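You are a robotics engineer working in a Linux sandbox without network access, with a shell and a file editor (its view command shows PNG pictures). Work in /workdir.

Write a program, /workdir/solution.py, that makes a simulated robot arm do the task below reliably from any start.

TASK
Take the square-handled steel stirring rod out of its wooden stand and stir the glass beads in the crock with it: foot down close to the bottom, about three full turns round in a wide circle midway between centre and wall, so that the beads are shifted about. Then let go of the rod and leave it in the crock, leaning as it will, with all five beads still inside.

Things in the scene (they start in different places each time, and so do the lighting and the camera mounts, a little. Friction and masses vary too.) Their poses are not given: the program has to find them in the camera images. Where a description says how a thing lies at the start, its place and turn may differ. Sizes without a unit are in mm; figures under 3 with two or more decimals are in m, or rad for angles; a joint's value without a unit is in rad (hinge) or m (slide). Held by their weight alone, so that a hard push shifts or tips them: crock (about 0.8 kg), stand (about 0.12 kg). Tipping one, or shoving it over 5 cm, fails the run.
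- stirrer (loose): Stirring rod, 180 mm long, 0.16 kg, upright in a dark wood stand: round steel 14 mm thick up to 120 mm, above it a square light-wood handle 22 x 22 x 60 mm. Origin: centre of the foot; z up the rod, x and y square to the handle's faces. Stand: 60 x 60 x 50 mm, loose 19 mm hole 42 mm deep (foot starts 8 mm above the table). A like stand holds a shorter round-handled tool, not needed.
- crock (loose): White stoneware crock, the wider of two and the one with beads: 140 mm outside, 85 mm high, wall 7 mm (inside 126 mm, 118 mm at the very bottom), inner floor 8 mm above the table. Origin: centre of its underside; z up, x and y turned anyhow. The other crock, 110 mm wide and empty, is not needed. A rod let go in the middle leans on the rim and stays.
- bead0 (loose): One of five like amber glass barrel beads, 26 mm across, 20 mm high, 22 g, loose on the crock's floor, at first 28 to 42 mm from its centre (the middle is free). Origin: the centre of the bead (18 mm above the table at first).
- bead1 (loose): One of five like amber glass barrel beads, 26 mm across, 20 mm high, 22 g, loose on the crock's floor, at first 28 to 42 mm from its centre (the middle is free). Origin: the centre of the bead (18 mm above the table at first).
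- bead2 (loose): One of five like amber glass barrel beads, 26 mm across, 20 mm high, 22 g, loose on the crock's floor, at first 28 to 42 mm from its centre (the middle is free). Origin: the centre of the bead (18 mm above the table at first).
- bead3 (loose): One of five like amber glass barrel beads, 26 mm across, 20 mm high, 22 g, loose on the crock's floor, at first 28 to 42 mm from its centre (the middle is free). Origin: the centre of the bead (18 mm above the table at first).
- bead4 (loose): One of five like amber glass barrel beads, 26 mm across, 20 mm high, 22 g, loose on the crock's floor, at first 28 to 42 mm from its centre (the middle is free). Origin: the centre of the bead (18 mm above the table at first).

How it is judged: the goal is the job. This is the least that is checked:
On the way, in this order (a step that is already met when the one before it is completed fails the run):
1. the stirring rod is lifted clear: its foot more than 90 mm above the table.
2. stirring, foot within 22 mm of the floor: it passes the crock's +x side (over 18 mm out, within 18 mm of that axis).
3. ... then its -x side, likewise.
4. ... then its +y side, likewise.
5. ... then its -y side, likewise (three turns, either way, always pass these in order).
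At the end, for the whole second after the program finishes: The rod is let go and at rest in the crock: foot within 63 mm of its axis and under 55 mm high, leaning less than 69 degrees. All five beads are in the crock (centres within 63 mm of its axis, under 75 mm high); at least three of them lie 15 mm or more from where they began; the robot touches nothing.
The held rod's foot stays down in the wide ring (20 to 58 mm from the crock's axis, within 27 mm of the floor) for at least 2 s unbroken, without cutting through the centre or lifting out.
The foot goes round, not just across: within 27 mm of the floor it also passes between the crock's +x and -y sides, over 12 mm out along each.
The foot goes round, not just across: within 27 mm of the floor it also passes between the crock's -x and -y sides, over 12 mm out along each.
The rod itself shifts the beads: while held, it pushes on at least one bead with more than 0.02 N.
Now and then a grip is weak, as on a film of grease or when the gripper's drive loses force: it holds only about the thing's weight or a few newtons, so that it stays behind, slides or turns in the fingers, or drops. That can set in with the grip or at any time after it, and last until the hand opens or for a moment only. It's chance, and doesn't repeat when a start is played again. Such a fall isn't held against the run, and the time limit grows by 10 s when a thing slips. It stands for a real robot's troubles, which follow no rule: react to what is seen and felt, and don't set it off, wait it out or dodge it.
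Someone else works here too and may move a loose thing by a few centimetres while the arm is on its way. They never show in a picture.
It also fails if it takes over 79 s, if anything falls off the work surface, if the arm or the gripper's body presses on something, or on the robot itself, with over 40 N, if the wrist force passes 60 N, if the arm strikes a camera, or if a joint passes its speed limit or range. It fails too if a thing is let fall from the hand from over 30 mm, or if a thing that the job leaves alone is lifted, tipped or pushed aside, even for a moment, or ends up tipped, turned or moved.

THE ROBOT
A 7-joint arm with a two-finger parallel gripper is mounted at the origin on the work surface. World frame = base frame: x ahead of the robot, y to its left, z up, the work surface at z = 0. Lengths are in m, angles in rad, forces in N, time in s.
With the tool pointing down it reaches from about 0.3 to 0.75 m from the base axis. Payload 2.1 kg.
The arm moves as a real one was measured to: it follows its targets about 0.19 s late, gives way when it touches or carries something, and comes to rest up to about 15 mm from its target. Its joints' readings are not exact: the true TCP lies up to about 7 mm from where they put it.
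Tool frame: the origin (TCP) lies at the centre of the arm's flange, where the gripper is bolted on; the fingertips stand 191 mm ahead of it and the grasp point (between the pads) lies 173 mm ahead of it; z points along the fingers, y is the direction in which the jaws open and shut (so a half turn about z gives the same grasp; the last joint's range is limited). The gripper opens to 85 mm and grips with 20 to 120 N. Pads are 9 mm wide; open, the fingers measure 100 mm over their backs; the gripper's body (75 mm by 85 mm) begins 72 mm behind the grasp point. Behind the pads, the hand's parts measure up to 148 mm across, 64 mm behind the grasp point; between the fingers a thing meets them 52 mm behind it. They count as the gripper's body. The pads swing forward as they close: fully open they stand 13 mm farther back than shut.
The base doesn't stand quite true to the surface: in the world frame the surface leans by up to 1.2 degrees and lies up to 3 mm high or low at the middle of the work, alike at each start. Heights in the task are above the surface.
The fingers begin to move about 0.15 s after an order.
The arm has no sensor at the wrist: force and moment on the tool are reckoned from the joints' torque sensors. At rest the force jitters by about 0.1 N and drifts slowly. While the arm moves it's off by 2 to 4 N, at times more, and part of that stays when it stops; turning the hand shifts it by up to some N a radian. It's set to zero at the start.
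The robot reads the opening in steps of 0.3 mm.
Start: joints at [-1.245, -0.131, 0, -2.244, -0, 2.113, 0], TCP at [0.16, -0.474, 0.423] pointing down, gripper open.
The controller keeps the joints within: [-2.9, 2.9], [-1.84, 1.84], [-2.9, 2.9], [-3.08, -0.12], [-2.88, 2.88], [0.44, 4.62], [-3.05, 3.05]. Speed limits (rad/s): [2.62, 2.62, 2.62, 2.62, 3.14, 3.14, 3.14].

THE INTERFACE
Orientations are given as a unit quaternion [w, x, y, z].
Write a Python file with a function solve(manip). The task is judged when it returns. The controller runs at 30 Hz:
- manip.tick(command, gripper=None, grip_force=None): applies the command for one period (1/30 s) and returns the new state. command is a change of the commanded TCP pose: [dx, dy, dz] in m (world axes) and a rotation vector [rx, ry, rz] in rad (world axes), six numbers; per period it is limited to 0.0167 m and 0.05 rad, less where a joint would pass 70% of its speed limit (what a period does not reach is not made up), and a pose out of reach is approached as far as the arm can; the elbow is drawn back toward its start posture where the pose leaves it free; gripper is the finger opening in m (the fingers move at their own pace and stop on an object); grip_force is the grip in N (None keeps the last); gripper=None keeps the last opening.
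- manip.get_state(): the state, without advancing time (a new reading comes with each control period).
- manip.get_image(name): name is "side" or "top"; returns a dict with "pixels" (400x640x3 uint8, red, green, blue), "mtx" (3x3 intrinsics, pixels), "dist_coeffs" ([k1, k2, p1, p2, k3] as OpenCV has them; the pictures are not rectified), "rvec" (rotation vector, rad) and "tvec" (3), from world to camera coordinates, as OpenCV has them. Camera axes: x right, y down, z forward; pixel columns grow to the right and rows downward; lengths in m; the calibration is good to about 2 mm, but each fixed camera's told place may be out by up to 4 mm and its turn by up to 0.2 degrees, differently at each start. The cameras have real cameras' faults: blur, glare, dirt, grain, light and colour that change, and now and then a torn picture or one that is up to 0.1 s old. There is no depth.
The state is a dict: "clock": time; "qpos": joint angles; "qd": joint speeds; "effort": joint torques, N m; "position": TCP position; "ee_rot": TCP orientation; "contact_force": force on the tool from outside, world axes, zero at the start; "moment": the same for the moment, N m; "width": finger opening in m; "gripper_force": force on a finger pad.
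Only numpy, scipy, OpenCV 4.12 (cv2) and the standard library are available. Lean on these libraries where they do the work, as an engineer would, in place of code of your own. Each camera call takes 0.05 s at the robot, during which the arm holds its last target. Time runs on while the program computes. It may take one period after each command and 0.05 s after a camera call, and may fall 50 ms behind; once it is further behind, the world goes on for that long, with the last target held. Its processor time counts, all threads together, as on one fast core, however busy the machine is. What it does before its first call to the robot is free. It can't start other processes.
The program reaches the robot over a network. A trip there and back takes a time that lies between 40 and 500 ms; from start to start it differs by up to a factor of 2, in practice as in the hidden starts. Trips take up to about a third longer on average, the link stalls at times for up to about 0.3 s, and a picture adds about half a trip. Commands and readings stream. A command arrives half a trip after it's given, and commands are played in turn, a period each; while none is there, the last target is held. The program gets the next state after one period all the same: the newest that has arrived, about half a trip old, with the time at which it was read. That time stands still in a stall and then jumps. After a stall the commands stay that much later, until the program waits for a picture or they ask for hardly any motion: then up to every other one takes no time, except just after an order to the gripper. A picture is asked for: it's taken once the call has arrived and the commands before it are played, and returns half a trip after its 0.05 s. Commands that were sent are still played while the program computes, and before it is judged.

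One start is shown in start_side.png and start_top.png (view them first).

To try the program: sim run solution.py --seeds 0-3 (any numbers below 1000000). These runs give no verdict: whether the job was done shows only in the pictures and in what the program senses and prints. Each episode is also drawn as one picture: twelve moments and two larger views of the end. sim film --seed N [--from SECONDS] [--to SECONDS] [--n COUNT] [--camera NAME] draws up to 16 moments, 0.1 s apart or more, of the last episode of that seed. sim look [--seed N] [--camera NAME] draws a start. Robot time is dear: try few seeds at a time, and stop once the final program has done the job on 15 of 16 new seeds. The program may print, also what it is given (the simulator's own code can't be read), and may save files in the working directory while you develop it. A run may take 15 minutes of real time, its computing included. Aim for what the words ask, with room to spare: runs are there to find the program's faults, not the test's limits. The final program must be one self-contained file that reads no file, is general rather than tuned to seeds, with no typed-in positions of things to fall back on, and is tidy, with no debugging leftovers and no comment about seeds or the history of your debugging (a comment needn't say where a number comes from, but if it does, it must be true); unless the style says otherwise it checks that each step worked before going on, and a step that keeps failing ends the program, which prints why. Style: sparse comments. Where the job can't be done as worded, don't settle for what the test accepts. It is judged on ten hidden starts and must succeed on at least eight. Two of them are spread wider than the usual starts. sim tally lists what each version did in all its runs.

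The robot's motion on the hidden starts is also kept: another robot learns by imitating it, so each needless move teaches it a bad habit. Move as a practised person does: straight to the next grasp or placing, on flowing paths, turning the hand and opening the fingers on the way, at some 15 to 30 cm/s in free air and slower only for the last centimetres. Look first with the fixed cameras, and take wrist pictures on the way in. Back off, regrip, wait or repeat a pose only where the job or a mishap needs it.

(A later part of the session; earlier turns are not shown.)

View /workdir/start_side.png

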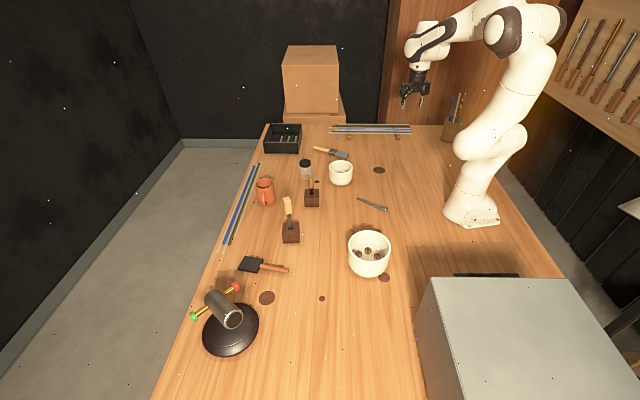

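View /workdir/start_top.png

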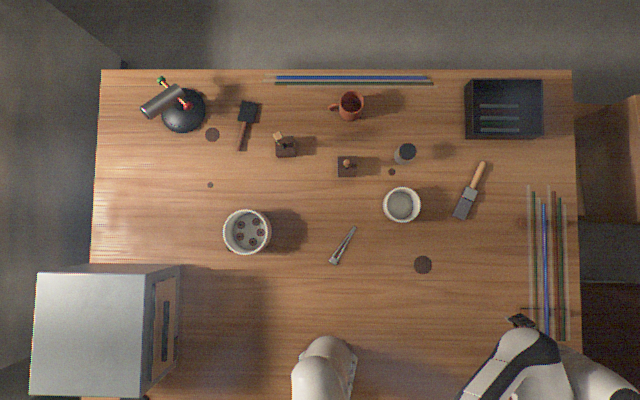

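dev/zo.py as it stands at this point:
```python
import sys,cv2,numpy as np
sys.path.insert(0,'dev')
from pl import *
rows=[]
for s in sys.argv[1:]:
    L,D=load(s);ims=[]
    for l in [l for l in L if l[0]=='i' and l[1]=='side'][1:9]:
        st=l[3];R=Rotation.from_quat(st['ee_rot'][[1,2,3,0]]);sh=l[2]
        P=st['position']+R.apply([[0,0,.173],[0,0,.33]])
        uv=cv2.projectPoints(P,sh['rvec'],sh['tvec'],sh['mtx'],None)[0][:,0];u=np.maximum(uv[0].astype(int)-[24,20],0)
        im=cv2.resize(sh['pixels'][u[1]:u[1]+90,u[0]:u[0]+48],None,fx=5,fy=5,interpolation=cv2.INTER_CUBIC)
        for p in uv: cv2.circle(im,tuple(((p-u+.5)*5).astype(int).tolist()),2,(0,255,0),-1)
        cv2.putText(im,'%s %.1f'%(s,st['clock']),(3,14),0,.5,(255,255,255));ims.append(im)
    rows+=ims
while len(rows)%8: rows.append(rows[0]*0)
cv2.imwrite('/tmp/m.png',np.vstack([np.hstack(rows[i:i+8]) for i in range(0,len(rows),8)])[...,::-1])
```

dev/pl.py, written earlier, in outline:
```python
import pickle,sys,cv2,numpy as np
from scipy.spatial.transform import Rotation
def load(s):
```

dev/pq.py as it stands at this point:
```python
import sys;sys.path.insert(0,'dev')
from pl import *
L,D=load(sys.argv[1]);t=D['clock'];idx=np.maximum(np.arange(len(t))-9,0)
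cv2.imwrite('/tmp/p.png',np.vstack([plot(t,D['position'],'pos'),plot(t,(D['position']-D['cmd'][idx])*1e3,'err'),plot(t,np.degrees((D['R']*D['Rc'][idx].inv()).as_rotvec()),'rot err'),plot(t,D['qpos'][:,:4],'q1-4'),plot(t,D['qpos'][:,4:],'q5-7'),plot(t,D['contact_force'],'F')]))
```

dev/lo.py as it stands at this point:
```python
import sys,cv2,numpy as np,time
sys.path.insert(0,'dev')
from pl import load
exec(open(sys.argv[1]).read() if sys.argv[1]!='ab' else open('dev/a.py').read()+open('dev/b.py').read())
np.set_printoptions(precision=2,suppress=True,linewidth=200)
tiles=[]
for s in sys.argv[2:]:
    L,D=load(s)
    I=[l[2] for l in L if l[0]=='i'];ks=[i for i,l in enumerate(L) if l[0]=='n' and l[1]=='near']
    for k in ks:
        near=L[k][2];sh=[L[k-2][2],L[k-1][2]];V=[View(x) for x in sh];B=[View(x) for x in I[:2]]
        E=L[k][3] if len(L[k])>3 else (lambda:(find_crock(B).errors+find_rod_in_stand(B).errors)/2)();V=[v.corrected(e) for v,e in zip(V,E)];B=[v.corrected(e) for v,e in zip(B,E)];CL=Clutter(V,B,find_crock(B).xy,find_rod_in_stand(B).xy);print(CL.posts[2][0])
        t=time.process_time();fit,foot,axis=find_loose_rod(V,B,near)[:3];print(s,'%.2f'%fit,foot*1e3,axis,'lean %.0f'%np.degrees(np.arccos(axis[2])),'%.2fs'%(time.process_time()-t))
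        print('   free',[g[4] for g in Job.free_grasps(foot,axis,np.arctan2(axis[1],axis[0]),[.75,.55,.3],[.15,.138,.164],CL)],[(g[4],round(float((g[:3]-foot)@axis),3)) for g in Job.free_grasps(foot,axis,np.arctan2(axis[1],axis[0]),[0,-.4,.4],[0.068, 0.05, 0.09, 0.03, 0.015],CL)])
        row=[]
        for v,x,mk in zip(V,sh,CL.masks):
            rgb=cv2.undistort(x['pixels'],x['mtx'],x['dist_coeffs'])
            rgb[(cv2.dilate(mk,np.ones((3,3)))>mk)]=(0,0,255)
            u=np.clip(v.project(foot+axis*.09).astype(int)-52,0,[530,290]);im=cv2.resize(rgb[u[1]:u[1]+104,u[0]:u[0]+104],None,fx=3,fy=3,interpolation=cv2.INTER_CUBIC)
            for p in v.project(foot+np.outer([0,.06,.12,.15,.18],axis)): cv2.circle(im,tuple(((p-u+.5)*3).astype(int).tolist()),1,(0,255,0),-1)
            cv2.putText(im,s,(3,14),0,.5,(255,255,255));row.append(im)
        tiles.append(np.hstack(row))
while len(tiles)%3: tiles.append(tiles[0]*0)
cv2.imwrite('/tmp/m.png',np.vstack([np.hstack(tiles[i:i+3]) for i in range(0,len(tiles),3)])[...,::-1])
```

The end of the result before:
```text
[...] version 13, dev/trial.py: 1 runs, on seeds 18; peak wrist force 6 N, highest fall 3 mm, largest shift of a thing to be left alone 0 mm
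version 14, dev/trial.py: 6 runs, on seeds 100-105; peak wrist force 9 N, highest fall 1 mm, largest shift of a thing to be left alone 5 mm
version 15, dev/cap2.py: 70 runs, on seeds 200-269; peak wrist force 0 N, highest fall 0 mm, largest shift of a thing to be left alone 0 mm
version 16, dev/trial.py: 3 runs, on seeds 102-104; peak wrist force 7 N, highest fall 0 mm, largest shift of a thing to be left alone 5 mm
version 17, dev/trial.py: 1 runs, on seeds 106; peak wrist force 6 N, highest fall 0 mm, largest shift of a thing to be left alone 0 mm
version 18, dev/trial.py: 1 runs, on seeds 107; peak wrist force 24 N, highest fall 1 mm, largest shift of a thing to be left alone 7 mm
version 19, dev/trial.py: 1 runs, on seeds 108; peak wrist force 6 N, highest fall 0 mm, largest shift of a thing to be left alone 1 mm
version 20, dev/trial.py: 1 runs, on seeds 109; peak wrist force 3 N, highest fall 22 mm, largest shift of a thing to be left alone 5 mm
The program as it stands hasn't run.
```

```bash
cd /workdir; python3 dev/zo.py 107; python3 dev/pl.py 107 9; python3 - <<'E'
import sys;sys.path.insert(0,'dev')
from pl import *
o=[]
L,D=load(109);I=[l[2] for l in L if l[0]=='i'];o.append(np.hstack([I[-2]['pixels'][70:330,150:470],I[-1]['pixels'][70:330,180:500]]))
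r=[]
for s in(102,103,104,100):
    L=pickle.load(open(f'data/log{s}.pkl','rb'));I=[l[2] for l in L if l[0]=='i']
    a,b=[x['pixels'][70:200,230:390].astype(float) for x in(I[0],I[-1])];b*=np.median(a,axis=(0,1))/np.median(b,axis=(0,1))
    r.append(np.vstack([a,np.clip(128+2*(b-a),0,255)]).astype(np.uint8))
o.append(np.hstack(r))
cv2.imwrite('/tmp/a.png',cv2.resize(np.vstack(o),None,fx=2.8,fy=2.8,interpolation=cv2.INTER_CUBIC)[...,::-1])
E
```

View /tmp/m.png

View /tmp/p.png

View /tmp/a.png

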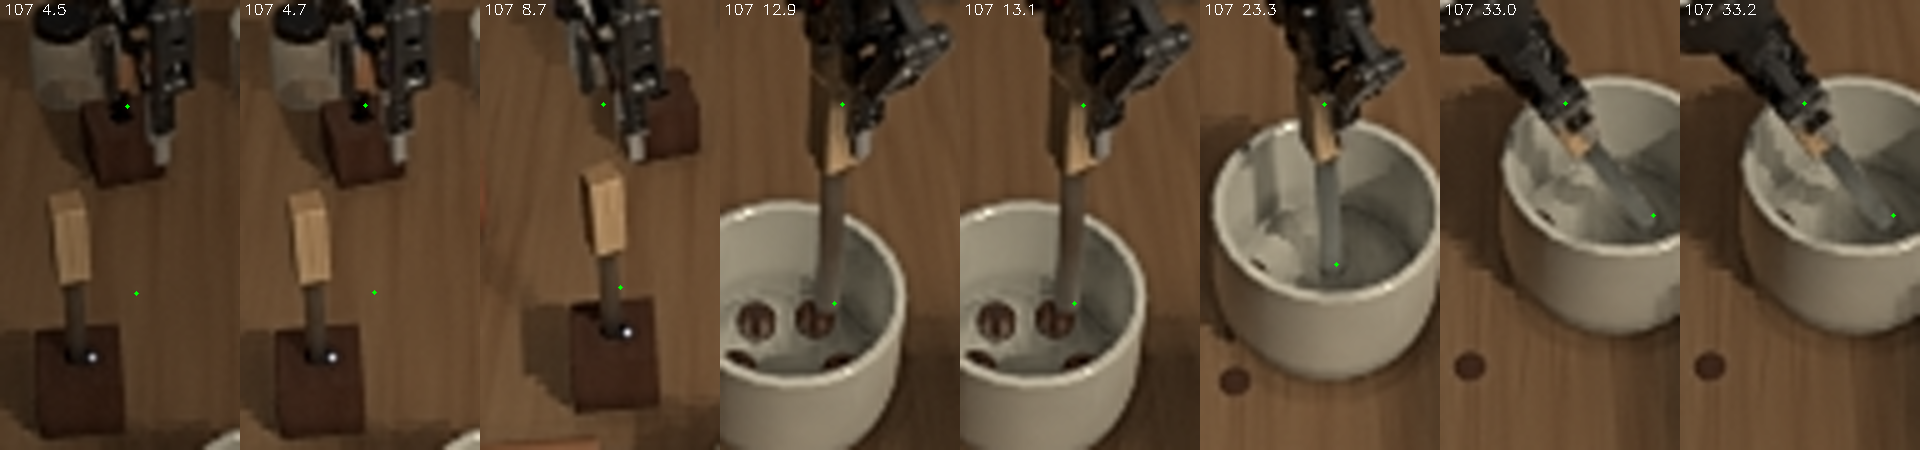

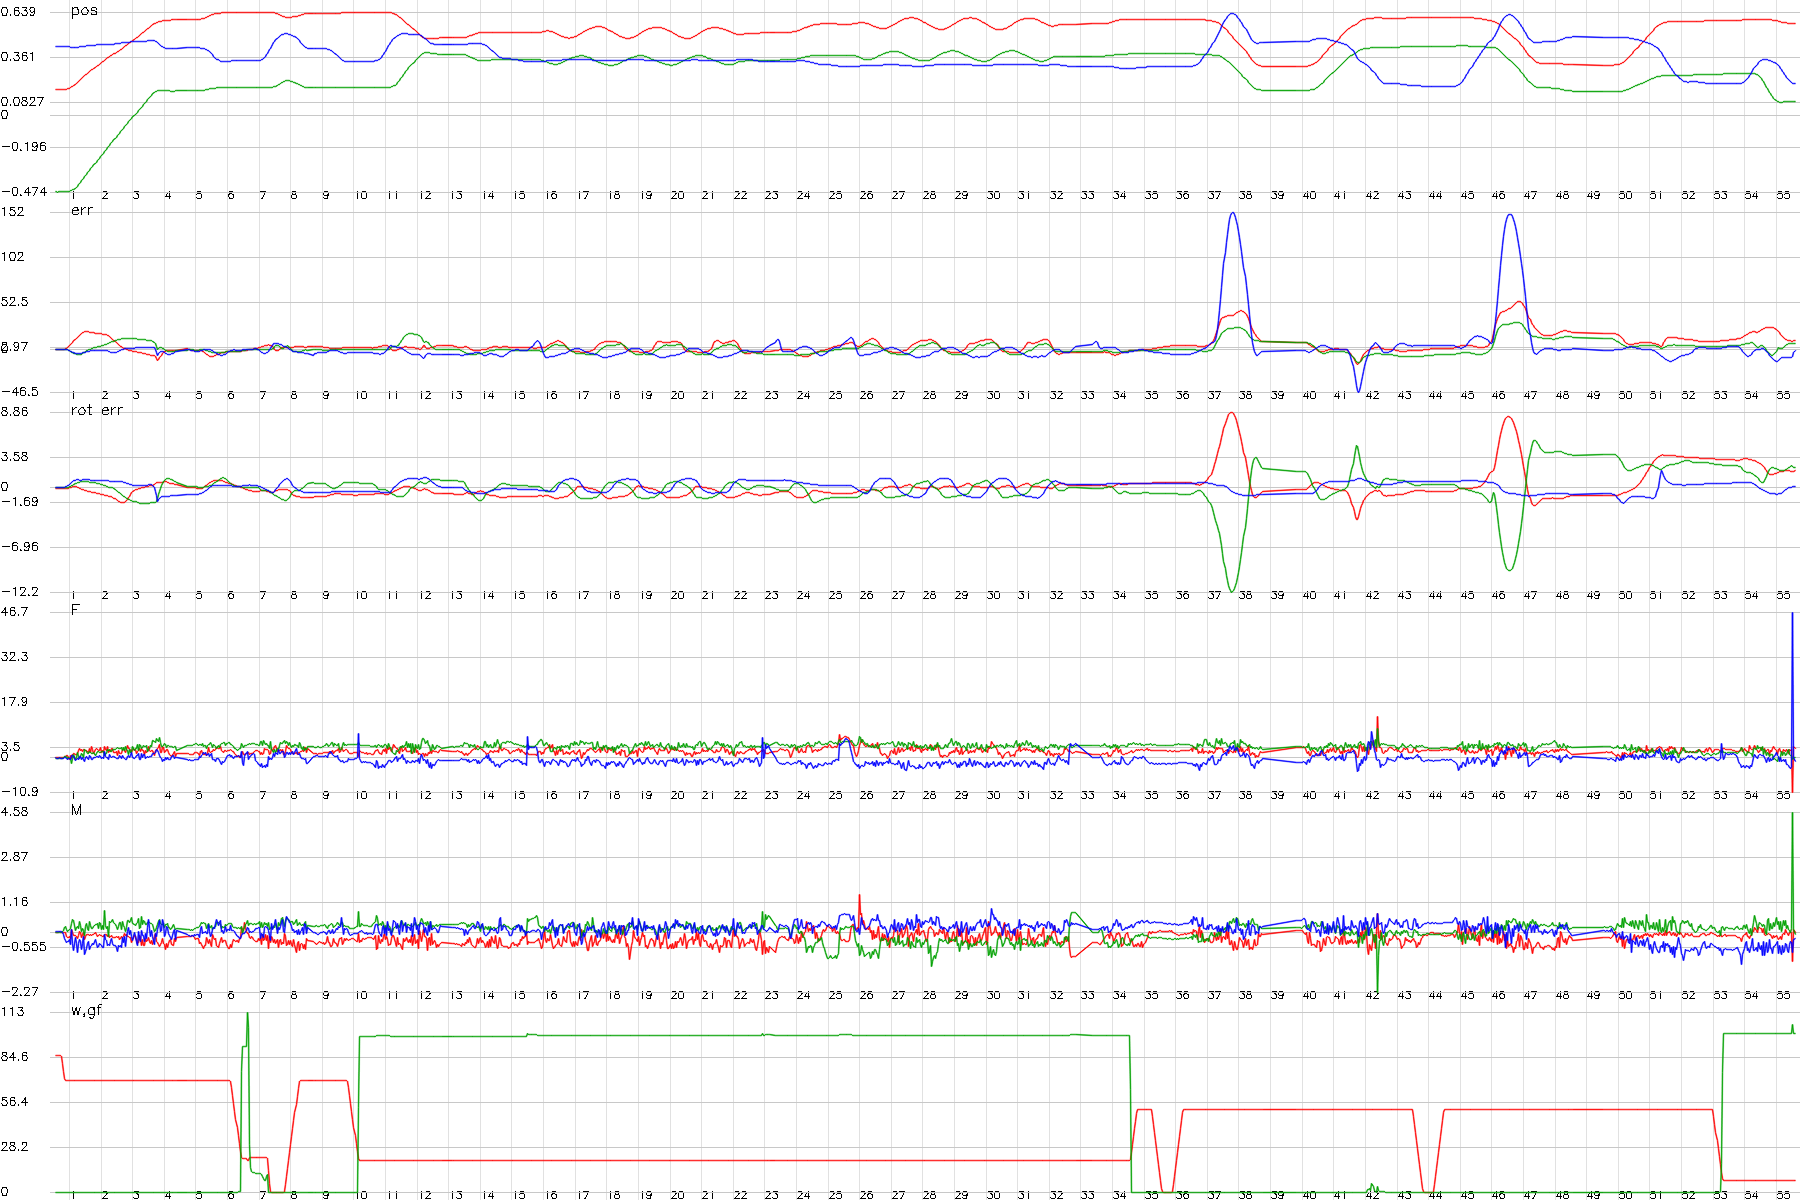

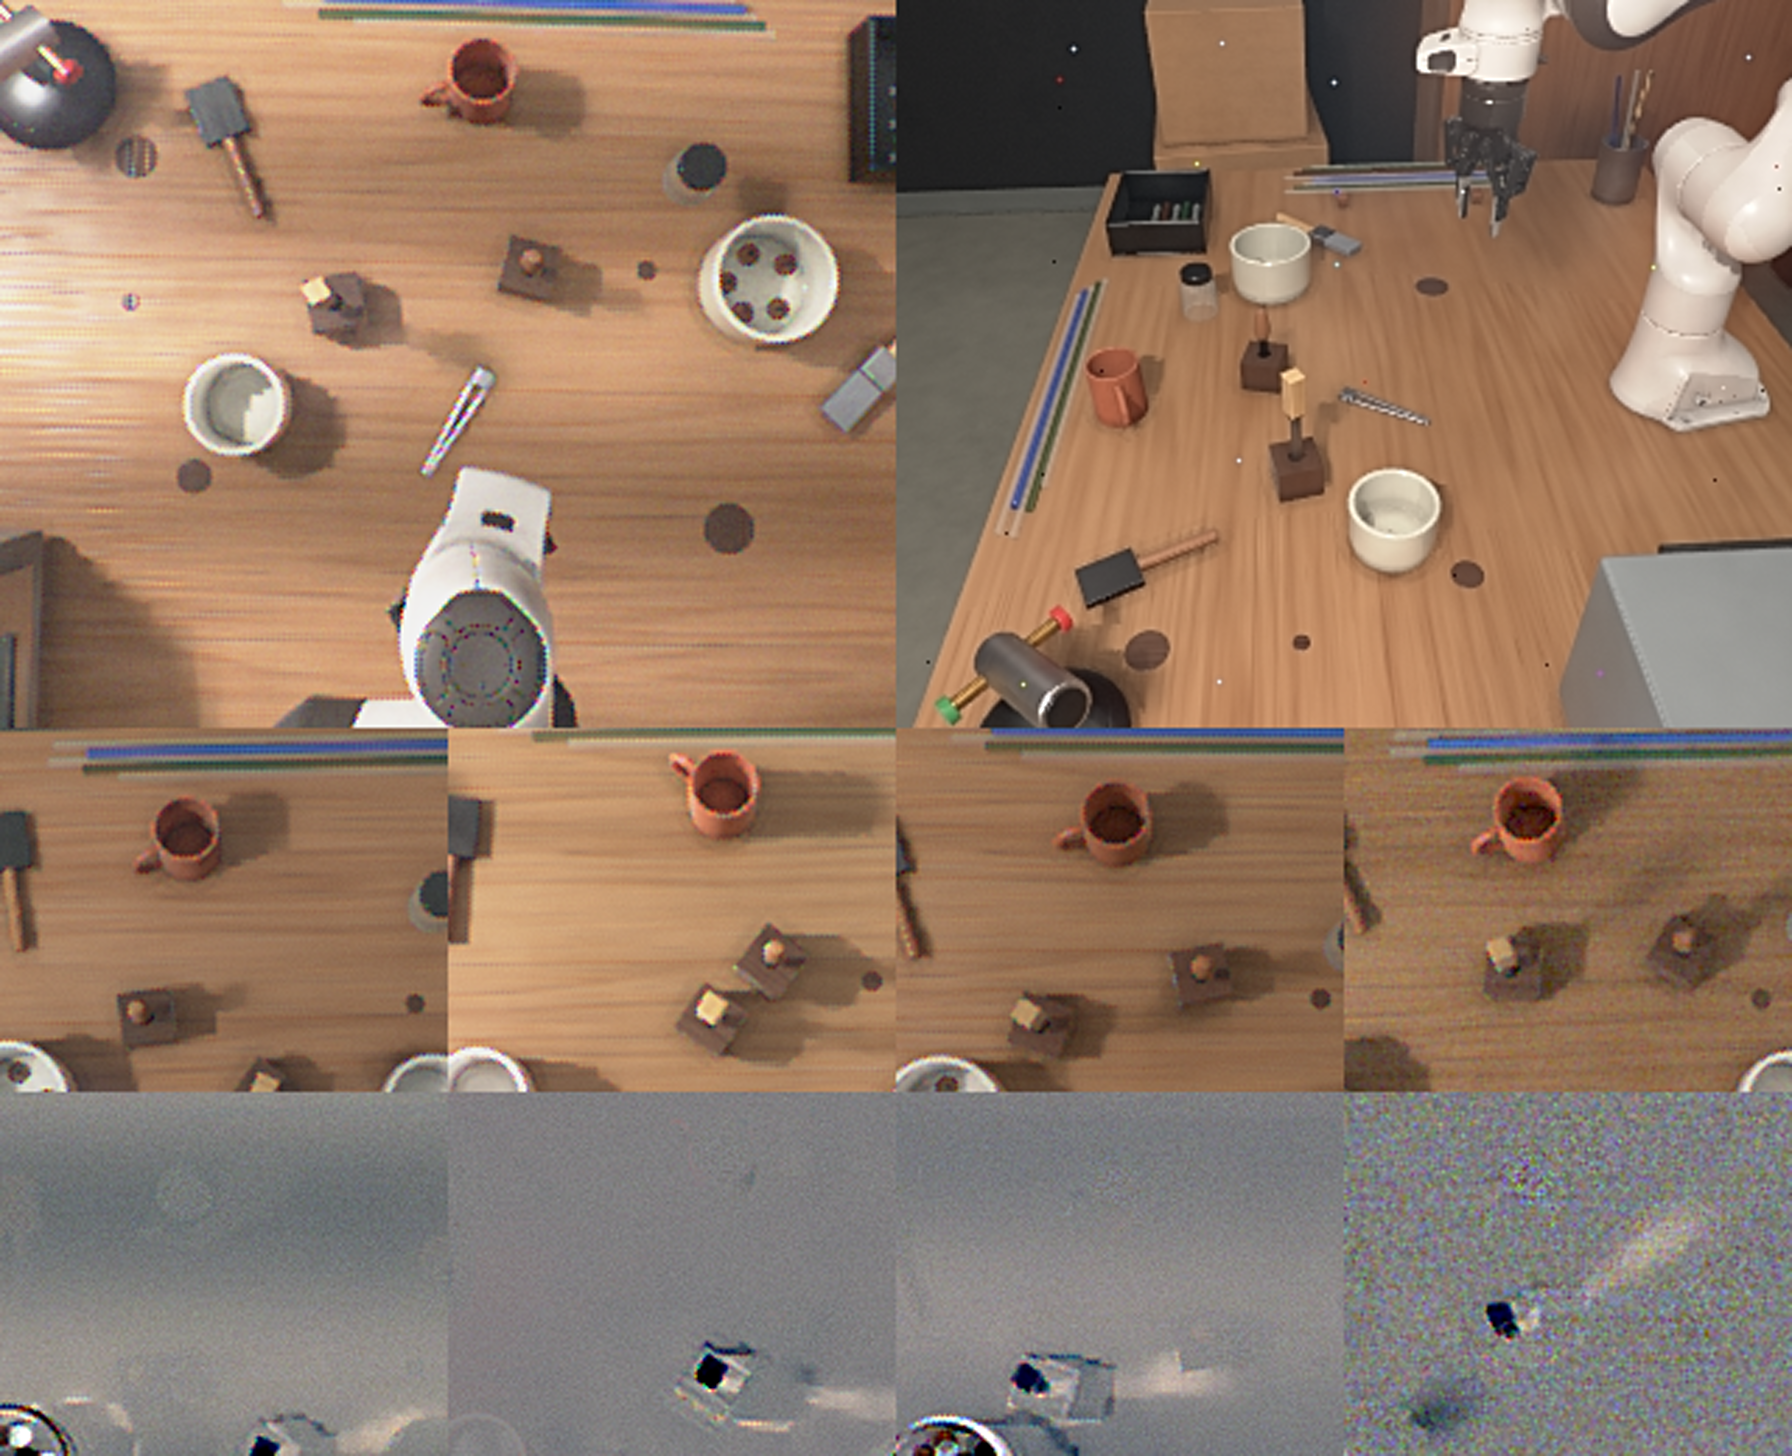

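```bash
cd /workdir; sed -i 's/find_rod_in_stand(B).xy);print(CL.posts\[2\]\[0\])/find_rod_in_stand(B).xy,np.zeros(2))/; /print(.   free/d; /rgb\[(cv2.dilate/d' dev/lo.py; OMP_NUM_THREADS=1 python3 dev/lo.py dev/src.py 107 13 14 12; python3 dev/pq.py 107; python3 - <<'E'
import sys;sys.path.insert(0,'dev')
from pl import *
np.set_printoptions(precision=1,suppress=True,linewidth=250)
for s in (100,101,102,103,104,105,106,109):
    L,D=load(s);n=0
    for l in L:
        if l[0]=='t':n+=1
        if l[0]=='n' and l[1]=='grasp':break
    g=D['position']+D['R'].apply([0,0,.173]);f=D['position']+D['R'].apply([0,0,.327]);r=g[n]*[1,1,0];r/=np.linalg.norm(r);t=np.cross([0,0,1],r)
    print(s,'pad r',((g-g[n])@r)[n-42:n:3]*1e3,'| foot r',((f-f[n])@r)[n+6:n+26:2]*1e3,'t',((f-f[n])@t)[n+6:n+26:4]*1e3)
print('z',(f-f[n])[n+6:n+26:2,2]*1e3,(g-g[n])[n-42:n:3,2]*1e3)
E
```

View /tmp/m.png

View /tmp/p.png

```text
107 0.57 [553.96 403.46   4.3 ] [-0.89 -0.4   0.19] lean 79 1.16s
107 1.32 [610.43 209.91   6.54] [-0.52  0.85  0.04] lean 88 1.28s
13 0.65 [ 377.43 -296.88   11.47] [ 0.58 -0.42  0.69] lean 46 1.13s
14 0.70 [ 580.28 -151.62    8.29] [ 0.61 -0.37  0.7 ] lean 45 1.25s
12 1.30 [480.4  -47.1    4.74] [-0.46 -0.72  0.52] lean 59 1.11s
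12 1.35 [477.17 -17.37   4.85] [-0.73 -0.67  0.1 ] lean 84 1.25s
12 1.33 [609.02 171.5    8.94] [ 0.23 -0.97  0.04] lean 88 1.28s
100 pad r [-1.7 -1.6 -1.7 -1.7 -0.4  0.6  0.6 -0.1 -0.7 -0.8 -0.5 -0.3 -0.2  0.1] | foot r [-0.2 -0.2  0.3  1.8  3.4  3.6  3.4  3.3  3.4  3.1] t [-0.   0.3  0.9  0.7 -0.1]
101 pad r [-5.8 -5.8 -5.2 -3.8 -2.1 -0.3  0.2 -0.3 -0.9 -1.  -0.7 -0.5 -0.4  0.1] | foot r [0.  0.  0.1 0.1 0.6 2.2 3.  2.6 2.1 2.1] t [-0.  -0.1 -1.  -2.9 -4.1]
102 pad r [-9.9 -9.8 -9.  -6.5 -2.9 -0.2  0.6  0.1 -0.5 -0.5 -0.3 -0.2 -0.2  0. ] | foot r [-0.   0.   0.4  2.   3.2  3.3  3.4  4.1  5.1  5.8] t [-0.2 -0.7 -2.5 -4.9 -7.5]
103 pad r [-10.4 -10.1 -10.   -8.7  -5.3  -2.   -0.3  -0.2  -0.6  -0.7  -0.5  -0.3  -0.3  -0.2] | foot r [-0.   0.   0.2  1.2  2.8  2.9  2.6  2.6  3.1  3.4] t [-0.2 -0.8 -2.7 -5.6 -7.7]
104 pad r [-10.4 -10.  -10.   -8.6  -5.2  -2.1  -0.6  -0.5  -0.7  -0.7  -0.4  -0.3  -0.2   0.1] | foot r [-0.1 -0.1  0.2  1.1  3.   3.5  3.3  3.1  3.5  3.8] t [-0.8 -1.6 -2.9 -4.2 -5.4]
105 pad r [ 2.5  2.5  2.3  1.8  2.   2.3  1.9  0.9 -0.1 -0.7 -0.5 -0.3 -0.2 -0.1] | foot r [-0.4 -0.4  0.   1.3  3.2  3.7  3.5  3.1  2.5  1.6] t [-0.2 -0.  -0.  -0.4 -0.7]
106 pad r [-9.9 -9.1 -5.7 -2.3 -0.3  0.1 -0.1 -0.4 -0.1  0.   0.1  0.2  0.4  0.7] | foot r [-1.6 -2.  -1.7 -0.4  1.6  1.8  0.7 -0.5 -1.3 -2.2] t [-0.4 -0.4 -0.4 -0.8 -1.4]
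109 pad r [-8.4 -8.2 -8.2 -6.9 -3.8 -1.2 -0.2 -0.3 -0.7 -0.7 -0.5 -0.3 -0.3  0. ] | foot r [-0.1 -0.1  0.2  1.1  3.2  3.9  4.   4.   4.5  5.3] t [-0.7 -1.1 -2.7 -5.5 -7.5]
z [-0.2 -0.1  0.3  2.   6.2 13.9 26.1 42.4 61.9 83.6] [80.8 81.  80.7 78.5 70.7 55.3 35.3 16.9  4.8  0.2 -0.1 -0.2 -0.5 -0. ]
```

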